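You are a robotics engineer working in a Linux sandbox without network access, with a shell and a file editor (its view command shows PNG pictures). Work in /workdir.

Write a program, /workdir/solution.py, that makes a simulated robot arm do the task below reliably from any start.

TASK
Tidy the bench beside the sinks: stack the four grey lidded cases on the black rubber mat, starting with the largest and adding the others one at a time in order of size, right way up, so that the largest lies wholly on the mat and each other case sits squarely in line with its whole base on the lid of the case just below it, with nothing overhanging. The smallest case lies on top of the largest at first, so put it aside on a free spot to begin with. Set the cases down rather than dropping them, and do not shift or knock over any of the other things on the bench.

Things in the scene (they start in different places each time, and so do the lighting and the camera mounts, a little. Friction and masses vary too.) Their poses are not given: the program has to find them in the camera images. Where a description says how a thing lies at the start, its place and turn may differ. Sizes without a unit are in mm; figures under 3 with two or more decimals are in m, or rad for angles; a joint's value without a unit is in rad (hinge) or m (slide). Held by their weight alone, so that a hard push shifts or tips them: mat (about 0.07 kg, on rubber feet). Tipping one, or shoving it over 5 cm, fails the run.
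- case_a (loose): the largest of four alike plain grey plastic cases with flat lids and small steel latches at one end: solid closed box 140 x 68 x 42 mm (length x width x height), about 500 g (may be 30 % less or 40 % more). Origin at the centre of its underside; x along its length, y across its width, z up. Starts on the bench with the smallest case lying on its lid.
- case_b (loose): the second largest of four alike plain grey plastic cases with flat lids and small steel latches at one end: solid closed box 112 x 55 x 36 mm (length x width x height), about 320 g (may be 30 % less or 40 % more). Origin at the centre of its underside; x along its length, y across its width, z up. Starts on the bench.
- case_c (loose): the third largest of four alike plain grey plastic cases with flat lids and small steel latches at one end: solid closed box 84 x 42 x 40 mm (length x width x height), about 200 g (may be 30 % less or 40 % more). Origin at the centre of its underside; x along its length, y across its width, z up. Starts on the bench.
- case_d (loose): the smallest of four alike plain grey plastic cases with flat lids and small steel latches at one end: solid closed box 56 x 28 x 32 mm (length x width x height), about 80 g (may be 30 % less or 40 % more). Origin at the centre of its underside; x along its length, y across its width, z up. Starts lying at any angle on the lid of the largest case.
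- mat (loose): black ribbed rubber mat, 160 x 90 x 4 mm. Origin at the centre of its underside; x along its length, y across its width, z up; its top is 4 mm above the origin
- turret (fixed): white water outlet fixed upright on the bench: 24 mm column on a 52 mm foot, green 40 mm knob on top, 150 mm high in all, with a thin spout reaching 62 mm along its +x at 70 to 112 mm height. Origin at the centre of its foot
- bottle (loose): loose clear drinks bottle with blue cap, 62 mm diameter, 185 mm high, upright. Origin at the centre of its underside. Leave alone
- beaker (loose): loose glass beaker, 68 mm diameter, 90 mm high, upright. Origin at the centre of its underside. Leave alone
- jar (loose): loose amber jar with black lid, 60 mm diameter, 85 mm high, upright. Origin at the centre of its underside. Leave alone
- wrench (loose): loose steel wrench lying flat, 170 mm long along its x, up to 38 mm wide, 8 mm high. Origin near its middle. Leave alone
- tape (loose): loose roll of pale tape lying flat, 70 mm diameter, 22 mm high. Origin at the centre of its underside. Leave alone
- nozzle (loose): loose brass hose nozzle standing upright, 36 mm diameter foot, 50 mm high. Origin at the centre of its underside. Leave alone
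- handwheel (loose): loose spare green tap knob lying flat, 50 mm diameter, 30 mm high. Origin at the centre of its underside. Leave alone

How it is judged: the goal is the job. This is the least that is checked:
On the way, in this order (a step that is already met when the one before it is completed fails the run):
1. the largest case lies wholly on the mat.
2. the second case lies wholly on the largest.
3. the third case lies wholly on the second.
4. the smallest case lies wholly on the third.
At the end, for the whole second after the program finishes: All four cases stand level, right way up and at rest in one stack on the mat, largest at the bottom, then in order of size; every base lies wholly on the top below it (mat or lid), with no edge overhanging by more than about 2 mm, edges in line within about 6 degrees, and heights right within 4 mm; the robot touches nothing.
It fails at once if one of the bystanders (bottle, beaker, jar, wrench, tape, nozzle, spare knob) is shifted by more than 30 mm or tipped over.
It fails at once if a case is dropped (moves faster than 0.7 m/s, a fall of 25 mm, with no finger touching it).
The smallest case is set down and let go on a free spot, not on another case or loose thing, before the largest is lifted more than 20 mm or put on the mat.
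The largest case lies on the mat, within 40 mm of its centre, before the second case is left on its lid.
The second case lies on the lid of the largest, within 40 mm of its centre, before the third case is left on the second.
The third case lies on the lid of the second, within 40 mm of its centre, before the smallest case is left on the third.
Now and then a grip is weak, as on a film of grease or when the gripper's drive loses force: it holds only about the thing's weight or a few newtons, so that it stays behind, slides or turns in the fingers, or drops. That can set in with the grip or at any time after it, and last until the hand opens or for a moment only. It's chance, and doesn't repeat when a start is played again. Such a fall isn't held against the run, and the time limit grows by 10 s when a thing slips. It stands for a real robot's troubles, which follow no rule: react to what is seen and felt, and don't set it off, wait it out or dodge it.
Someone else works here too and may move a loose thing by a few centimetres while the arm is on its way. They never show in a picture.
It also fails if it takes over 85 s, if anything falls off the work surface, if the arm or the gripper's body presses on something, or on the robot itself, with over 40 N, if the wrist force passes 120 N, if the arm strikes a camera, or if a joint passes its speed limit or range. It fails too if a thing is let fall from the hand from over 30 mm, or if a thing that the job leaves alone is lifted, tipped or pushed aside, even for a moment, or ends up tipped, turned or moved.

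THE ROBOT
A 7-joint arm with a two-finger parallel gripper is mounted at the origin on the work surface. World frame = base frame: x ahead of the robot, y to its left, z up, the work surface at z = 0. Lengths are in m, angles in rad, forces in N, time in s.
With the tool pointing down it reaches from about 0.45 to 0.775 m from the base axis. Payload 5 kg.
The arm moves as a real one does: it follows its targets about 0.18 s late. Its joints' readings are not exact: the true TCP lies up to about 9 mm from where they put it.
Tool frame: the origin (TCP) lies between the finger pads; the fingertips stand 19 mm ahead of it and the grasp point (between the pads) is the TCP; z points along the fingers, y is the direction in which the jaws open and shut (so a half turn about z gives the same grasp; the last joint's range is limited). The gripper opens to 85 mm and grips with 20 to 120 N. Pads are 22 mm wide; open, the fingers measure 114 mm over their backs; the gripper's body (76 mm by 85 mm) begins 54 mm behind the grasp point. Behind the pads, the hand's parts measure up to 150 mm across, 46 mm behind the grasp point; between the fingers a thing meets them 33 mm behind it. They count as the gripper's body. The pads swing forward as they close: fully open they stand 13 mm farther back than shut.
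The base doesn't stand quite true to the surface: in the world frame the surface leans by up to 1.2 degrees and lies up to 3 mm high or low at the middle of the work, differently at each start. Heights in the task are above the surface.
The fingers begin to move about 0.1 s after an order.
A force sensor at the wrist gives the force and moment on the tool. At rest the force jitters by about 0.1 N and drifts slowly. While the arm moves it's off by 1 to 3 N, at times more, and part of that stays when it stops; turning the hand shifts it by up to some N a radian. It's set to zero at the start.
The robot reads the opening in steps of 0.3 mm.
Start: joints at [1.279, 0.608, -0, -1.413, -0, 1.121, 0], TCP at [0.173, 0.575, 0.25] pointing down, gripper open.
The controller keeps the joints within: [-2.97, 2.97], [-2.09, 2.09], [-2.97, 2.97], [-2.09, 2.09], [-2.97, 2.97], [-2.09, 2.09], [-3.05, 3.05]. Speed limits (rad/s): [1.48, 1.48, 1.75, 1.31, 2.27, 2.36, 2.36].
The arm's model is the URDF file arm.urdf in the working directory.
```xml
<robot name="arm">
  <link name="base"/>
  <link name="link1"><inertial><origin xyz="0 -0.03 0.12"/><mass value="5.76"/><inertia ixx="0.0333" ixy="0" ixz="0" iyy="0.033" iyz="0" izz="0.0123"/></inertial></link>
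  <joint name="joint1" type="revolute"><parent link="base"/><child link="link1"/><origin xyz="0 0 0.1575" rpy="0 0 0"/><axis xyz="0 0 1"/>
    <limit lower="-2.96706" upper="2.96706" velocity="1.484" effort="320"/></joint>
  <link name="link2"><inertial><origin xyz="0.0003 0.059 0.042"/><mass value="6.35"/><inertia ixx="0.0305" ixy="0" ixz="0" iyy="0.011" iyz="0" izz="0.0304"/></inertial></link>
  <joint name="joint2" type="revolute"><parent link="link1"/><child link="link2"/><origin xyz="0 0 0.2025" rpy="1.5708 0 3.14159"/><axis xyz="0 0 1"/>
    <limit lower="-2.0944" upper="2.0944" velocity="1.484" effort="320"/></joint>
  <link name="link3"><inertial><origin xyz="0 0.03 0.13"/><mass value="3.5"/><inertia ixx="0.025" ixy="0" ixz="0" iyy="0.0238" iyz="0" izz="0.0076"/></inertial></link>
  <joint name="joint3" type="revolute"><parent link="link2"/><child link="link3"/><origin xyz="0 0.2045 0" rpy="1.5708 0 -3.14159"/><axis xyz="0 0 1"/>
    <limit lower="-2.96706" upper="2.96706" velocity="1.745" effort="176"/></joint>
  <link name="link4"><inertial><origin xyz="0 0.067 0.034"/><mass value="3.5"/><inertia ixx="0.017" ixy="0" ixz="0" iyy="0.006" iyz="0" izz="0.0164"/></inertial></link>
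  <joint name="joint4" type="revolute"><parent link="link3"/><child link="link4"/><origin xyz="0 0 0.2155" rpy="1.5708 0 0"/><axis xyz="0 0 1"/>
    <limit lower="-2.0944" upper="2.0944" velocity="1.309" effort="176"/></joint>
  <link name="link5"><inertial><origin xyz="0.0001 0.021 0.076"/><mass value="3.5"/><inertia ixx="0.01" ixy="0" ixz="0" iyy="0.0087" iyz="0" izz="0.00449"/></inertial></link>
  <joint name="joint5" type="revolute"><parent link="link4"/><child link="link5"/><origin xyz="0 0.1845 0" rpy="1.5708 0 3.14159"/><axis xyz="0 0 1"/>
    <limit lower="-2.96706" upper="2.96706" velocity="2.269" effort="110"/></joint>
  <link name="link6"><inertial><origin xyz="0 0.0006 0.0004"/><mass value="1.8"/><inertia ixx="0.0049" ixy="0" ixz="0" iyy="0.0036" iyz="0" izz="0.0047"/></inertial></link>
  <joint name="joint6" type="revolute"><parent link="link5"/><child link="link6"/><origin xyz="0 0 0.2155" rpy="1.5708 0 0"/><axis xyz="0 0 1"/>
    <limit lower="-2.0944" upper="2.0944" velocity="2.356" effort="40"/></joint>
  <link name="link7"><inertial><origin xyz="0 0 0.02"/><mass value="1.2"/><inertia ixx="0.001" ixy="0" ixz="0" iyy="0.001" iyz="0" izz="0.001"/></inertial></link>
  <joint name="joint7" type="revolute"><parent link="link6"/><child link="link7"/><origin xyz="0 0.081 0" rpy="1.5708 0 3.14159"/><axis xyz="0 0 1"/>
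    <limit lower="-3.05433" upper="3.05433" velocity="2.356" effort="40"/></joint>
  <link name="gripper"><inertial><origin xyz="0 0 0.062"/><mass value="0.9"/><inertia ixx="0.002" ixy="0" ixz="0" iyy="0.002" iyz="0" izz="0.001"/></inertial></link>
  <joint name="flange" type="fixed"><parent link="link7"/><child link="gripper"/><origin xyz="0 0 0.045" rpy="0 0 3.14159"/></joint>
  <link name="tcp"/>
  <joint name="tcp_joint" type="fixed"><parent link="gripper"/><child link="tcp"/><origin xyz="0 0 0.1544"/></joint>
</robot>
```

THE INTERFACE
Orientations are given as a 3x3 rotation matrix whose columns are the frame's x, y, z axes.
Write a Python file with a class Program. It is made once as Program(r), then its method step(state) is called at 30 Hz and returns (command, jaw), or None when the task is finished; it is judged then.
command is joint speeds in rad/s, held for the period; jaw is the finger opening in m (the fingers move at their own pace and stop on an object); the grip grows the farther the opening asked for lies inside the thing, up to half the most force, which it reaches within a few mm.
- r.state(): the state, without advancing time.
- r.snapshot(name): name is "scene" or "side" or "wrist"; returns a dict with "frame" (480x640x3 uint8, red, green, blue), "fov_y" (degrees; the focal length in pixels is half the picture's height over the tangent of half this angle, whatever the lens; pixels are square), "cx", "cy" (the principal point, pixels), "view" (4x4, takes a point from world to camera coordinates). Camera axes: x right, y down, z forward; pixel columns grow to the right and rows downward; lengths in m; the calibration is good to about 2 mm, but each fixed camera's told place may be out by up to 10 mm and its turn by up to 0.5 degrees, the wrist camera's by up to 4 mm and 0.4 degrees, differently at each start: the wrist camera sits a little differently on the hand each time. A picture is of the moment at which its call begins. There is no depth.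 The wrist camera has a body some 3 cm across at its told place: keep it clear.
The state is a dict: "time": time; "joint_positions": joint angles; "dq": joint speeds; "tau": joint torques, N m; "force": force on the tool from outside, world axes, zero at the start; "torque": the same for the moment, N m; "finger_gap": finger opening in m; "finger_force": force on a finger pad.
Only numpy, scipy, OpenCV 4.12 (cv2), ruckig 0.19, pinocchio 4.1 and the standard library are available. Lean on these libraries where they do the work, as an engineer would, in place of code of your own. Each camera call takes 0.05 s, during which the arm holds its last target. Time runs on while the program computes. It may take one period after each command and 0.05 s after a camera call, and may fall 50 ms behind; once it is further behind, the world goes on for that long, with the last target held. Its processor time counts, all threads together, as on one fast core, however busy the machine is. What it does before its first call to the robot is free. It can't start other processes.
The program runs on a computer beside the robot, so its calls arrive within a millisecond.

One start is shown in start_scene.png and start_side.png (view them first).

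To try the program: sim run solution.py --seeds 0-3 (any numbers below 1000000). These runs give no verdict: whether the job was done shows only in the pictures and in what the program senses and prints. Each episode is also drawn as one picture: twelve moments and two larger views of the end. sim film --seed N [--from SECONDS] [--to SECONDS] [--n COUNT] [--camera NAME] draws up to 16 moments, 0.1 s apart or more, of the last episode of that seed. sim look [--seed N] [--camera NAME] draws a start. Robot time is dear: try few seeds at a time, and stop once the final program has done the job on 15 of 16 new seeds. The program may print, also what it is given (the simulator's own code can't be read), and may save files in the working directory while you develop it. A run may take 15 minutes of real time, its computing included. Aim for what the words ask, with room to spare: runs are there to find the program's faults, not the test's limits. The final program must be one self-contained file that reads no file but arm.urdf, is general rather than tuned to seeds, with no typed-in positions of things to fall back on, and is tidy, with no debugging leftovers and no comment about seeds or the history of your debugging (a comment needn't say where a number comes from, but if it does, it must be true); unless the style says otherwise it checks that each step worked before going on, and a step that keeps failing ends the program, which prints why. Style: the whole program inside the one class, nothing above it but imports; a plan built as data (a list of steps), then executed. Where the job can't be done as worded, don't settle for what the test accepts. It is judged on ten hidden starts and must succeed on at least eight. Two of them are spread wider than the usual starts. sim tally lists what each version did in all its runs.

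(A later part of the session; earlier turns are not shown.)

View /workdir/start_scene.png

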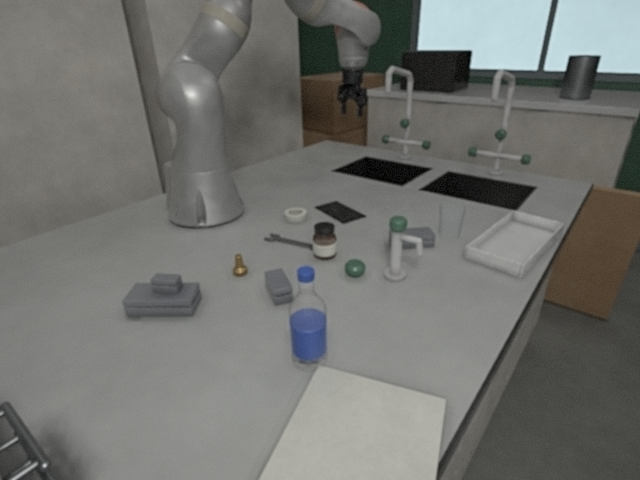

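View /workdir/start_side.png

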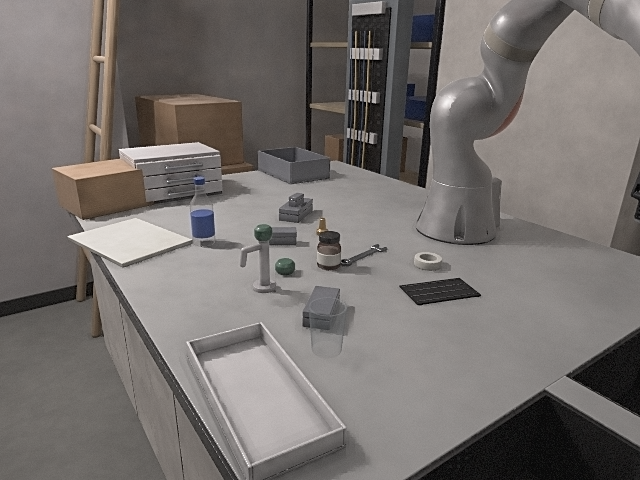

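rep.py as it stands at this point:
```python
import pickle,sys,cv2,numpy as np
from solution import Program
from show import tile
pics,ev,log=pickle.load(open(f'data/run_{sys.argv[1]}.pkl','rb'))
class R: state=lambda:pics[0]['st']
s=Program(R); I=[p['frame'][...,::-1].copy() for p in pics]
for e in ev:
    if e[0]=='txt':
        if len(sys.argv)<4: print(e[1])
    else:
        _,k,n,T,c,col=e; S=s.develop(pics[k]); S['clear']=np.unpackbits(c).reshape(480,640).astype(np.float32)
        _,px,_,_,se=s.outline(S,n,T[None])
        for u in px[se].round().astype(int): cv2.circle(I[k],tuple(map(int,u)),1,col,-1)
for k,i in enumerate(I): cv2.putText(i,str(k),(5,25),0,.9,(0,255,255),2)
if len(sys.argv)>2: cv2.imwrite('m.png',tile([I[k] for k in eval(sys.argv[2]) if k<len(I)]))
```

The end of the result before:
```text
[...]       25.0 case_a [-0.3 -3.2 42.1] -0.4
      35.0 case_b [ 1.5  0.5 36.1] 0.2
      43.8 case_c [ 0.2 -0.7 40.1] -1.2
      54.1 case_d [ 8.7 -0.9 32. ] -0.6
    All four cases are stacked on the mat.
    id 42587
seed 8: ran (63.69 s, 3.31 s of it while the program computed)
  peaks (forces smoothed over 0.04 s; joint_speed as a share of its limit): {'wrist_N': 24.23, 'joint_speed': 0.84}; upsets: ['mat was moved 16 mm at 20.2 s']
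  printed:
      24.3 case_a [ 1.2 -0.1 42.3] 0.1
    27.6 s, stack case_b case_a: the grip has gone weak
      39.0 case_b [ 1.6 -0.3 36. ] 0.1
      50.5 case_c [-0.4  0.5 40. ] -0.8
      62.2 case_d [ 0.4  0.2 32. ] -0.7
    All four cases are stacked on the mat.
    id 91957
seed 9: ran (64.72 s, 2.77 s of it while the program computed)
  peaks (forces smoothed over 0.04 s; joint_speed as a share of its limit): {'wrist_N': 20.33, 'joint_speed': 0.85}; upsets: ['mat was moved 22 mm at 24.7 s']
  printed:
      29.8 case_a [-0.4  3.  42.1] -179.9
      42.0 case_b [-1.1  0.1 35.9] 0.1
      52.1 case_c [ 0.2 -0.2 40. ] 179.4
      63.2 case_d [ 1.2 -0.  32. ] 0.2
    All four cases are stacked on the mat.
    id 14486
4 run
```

```bash
cd /workdir; python3 rep.py 42587 "[11,12,13,15,16,17,23,24,25]" | cut -c1-150 ; cp m.png m2.png; python3 rep.py 14486 "range(7,19)" | cut -c1-150; ls -t pics | head -4; cp $(ls -t pics/film_*_9.png | head -1) m3.png
```

View /workdir/m2.png

View /workdir/m.png

View /workdir/m3.png

```text
4.9 #6 {'mat': array([486.6, -77.1,   3.6]), 'case_a': array([550.5, 313.7,  50.4]), 'case_b': array([667.1, 185.4,  41.7]), 'case_c': array([ 384.3, 
8.8 #7 pile case_d 0.64 [552.1 321.5  81.2] d [-0.7 -0.2  0.4] 0.0
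8.8 #7 top  case_d 0.67 [550.2 320.8  81.2] d [-2.3 -1.4  0.3] -0.3
12.7 #8    grip 0.76 [ 0.3 -0.6 -3.3] [-0.  0. -0.] gap 26.8 F 60
13.0 #9    grip 0.67 [ 0.  -0.3 -1.4] [-0.  0. -0.] gap 26.5 F 65
14.8 #9 release case_d [339.9 360.   41. ] z err 2.6 Fz 23
15.8 #10 pile case_d 0.87 [341.1 360.4  41.2] d [1.2 0.4 0.2] 0.5
17.1 #11 pile case_a 0.94 [548.9 311.4  51.1] d [-2.1 -1.   0.3] -0.4
21.5 #12    grip 0.74 [  0.5  -1.  -18.9] [ 0.  -0.  -0.1] gap 67.1 F 68
21.5 #12 pile mat 0.83 [489.6 -76.9   4.3] d [2.6 1.3 0.7] -0.4
22.9 #13    grip 0.76 [  1.7  -1.1 -19.4] [ 0. -0. -0.] gap 67.1 F 68
22.9 #13 pile mat 0.82 [487.  -78.    4.3] d [-1.9 -2.   0. ] 0.3
24.0 #13 release case_a [487.  -78.   50.2] z err 3.8 Fz 4
25.0 #14 pile case_a 0.61 [486.3 -79.3  48.5] d [-0.2 -1.5  0.2] 0.3
25.0 #14 top  case_a 0.66 [484.8 -82.2  48.6] d [-0.4 -4.8  0.3] -0.1
27.0 #15 pile case_b 0.93 [663.2 186.3  42.5] d [-3.8 -1.3  0.9] -0.0
31.5 #16    grip 0.75 [  0.5  -1.1 -11.6] [ 0.  -0.   0.1] gap 54.3 F 64
31.5 #16 pile case_a 0.70 [486.7 -79.6  48.5] d [ 0.8  3.2 -0.1] -0.1
32.6 #17    grip 0.73 [  0.8  -0.1 -13.7] [0.  0.  0.1] gap 54.3 F 64
32.6 #17 pile case_a 0.70 [486.2 -79.1  48.5] d [-0.7  0.3 -0. ] -0.2
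34.0 #17 release case_b [486.1 -79.1  86.4] z err 1.9 Fz 22
35.0 #18 pile case_b 0.72 [486.4 -78.8  85.4] d [ 0.1  0.3 -0. ] 0.0
35.0 #18 top  case_b 0.86 [488.  -79.   85.5] d [1.7 0.8 0. ] 0.2
36.3 #19 pile case_c 0.88 [ 382.9 -288.5   37. ] d [-1.7 -2.1 -0.6] 0.5
39.8 #20    grip 0.59 [-0.9 -1.5 -9.7] [ 0.  -0.   0.1] gap 41.5 F 49
39.8 #20 pile case_b 0.76 [488.3 -79.4  85.4] d [ 0.4 -0.3 -0.1] 0.1
40.8 #21    grip 0.58 [-1.  -1.5 -8.7] [ 0.  -0.   0.1] gap 41.5 F 49
40.8 #21 pile case_b 0.72 [487.9 -79.3  85.3] d [-0.4 -0.1 -0.1] -0.2
42.8 #21 release case_c [488.  -79.3 122.1] z err -3.2 Fz 5
43.8 #22 pile case_c 0.75 [488.  -79.3 123.8] d [0. 0. 0.] 0.3
43.8 #22 top  case_c 0.63 [487.8 -80.  123.8] d [ 0.1 -0.7  0.1] -0.9
45.5 #23 pile case_d 0.86 [340.9 360.6  41.3] d [-0.2  0.2  0.1] -0.2
49.7 #24    grip 0.72 [-6.8 -1.6  7.9] [-0.   9.2  0. ] gap 26.8 F 59
49.7 #24 pile case_c 0.73 [488.2 -80.5 123.8] d [ 0.6 -0.3 -0. ] 0.0
50.9 #25    grip 0.72 [-7.5 -1.8  9.6] [0.  9.2 0. ] gap 26.8 F 59
50.9 #25 pile case_c 0.73 [487.9 -79.8 123.8] d [-0.6  0.5 -0. ] -0.3
53.1 #25 release case_d [488.1 -79.9 150.8] z err -5.0 Fz 11
54.1 #26 pile case_d 0.65 [488.1 -79.8 153.7] d [ 0.1  0.1 -0. ] 0.3
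54.1 #26 top  case_d 0.84 [495.6 -84.1 153.7] d [ 8.6 -0.8 -0. ] -0.3
4.9 #6 {'mat': array([ 561.3, -413.6,    7.7]), 'case_a': array([449.9, 256.8,  42.7]), 'case_b': array([350.8, 426.6,  38.2]), 'case_c': array([ 573.
8.3 #7 pile case_d 0.66 [471.3 249.8  76. ] d [-0.6 -3.1 -0.6] 0.0
8.3 #7 MISS top  case_d
10.1 #9 pile case_d 0.66 [469.9 250.2  73.9] d [ 0.3 -0.  -0.1] -0.3
10.1 #9 top  case_d 0.53 [471.8 247.6  73.9] d [ 3.2 -1.3 -0.1] 1.1
13.8 #10    grip 0.57 [-1.3  1.6  0.2] [-0.  0. -0.] gap 26.8 F 59
16.3 #10 release case_d [656.  224.   29.1] z err -3.5 Fz 16
17.2 #11 pile case_d 0.69 [657.6 223.5  29. ] d [ 1.6  0.5 -0.1] -1.0
18.8 #12 pile case_a 0.80 [448.4 254.   42. ] d [ 0.4 -0.3  0.1] 0.4
23.8 #13    grip 0.71 [ -0.    1.6 -16.8] [ 0.  -0.   0.1] gap 67.1 F 69
23.8 #13 pile mat 0.89 [ 557.9 -407.4    7.5] d [ 0.   7.  -0.2] -0.3
25.4 #14    grip 0.70 [ -1.4   2.4 -18.6] [ 0.  -0.   0.2] gap 67.1 F 69
25.4 #14 pile mat 0.62 [ 538.6 -418.1    8.3] d [-22.1  -0.2   0.8] 0.1
27.6 #15    grip 0.70 [ -1.5   1.7 -17. ] [ 0.  -0.   0.2] gap 67.1 F 69
27.6 #15 pile mat 0.80 [ 538.  -416.1    8.3] d [0.4 2.  0. ] 0.4
28.9 #15 release case_a [ 537.9 -416.    51. ] z err 0.8 Fz 2
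29.8 #16 pile case_a 0.60 [ 538.7 -418.2   50.4] d [ 0.3  2.3 -0.2] -0.1
29.8 #16 top  case_a 0.63 [ 537.1 -415.8   50.6] d [ 0.6 -0.5 -0. ] -0.0
32.6 #17 pile case_b 0.78 [347.  424.4  37.8] d [-3.2 -2.9 -0.4] 0.0
38.3 #18    grip 0.62 [-0.2  1.5 -6.4] [-0.  0.  0.] gap 54.0 F 64
38.3 #18 pile case_a 0.74 [ 536.9 -416.1   50.6] d [ 0.2  0.2 -0. ] 0.1
39.6 #19    grip 0.58 [-1.6  1.6 -6.9] [-0.   0.   0.1] gap 54.0 F 64
39.6 #19 pile case_a 0.62 [ 537.  -415.4   50.6] d [-0.4 -0.5  0. ] 0.2
41.1 #19 release case_b [ 536.9 -415.3   87.1] z err 0.5 Fz 4
42.0 #20 pile case_b 0.77 [ 537.1 -415.9   86.8] d [ 0.2  0.6 -0.1] -0.4
42.0 #20 top  case_b 0.59 [ 538.1 -415.5   86.7] d [-1.   0.7 -0.1] -0.2
44.3 #21 pile case_c 0.74 [ 570.3 -166.7   38.6] d [-3.1  0.   0. ] 0.4
48.6 #22    grip 0.68 [  0.4   1.5 -12.2] [-0.  0.  0.] gap 41.2 F 61
48.6 #22 pile case_b 0.59 [ 540.8 -419.4   86.7] d [-0.5  4.7 -0. ] -0.2
49.4 #23    grip 0.60 [  0.    1.4 -11.4] [ 0.  0. -0.] gap 41.2 F 61
49.4 #23 pile case_b 0.60 [ 540.3 -418.9   86.7] d [ 0.3 -0.6  0. ] -0.0
51.2 #23 release case_c [ 540.3 -418.9  124.7] z err -2.0 Fz 11
52.1 #24 pile case_c 0.67 [ 540.9 -419.   125.8] d [ 0.5 -0.3  0. ] -0.1
52.1 #24 top  case_c 0.63 [ 540.6 -418.9  125.7] d [ 0.3 -0.1  0. ] -0.7
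54.3 #25 pile case_d 0.75 [661.5 226.4  29.1] d [-1.3 -4.7  0.1] 1.2
59.5 #26    grip 0.61 [-1.1  1.3  0.9] [-0.   0.   0.1] gap 26.8 F 59
59.5 #26 pile case_c 0.64 [ 540.7 -419.3  125.8] d [-0.1 -0.4  0. ] 0.2
60.3 #27    grip 0.62 [-1.8  1.2  2.7] [-0.   0.   0.1] gap 26.8 F 59
60.3 #27 pile case_c 0.60 [ 540.6 -418.8  125.8] d [ 0.1  0.5 -0. ] -0.2
62.2 #27 release case_d [ 540.6 -418.9  154. ] z err -3.8 Fz 10
63.2 #28 pile case_d 0.69 [ 541.1 -419.   155.9] d [ 0.4 -0.4 -0. ] 0.2
63.2 #28 top  case_d 0.68 [ 542.2 -418.4  155.9] d [ 1.6 -0.4 -0. ] 0.4
film_21_9.png
film_21_8.png
film_21_7.png
film_21_6.png
```

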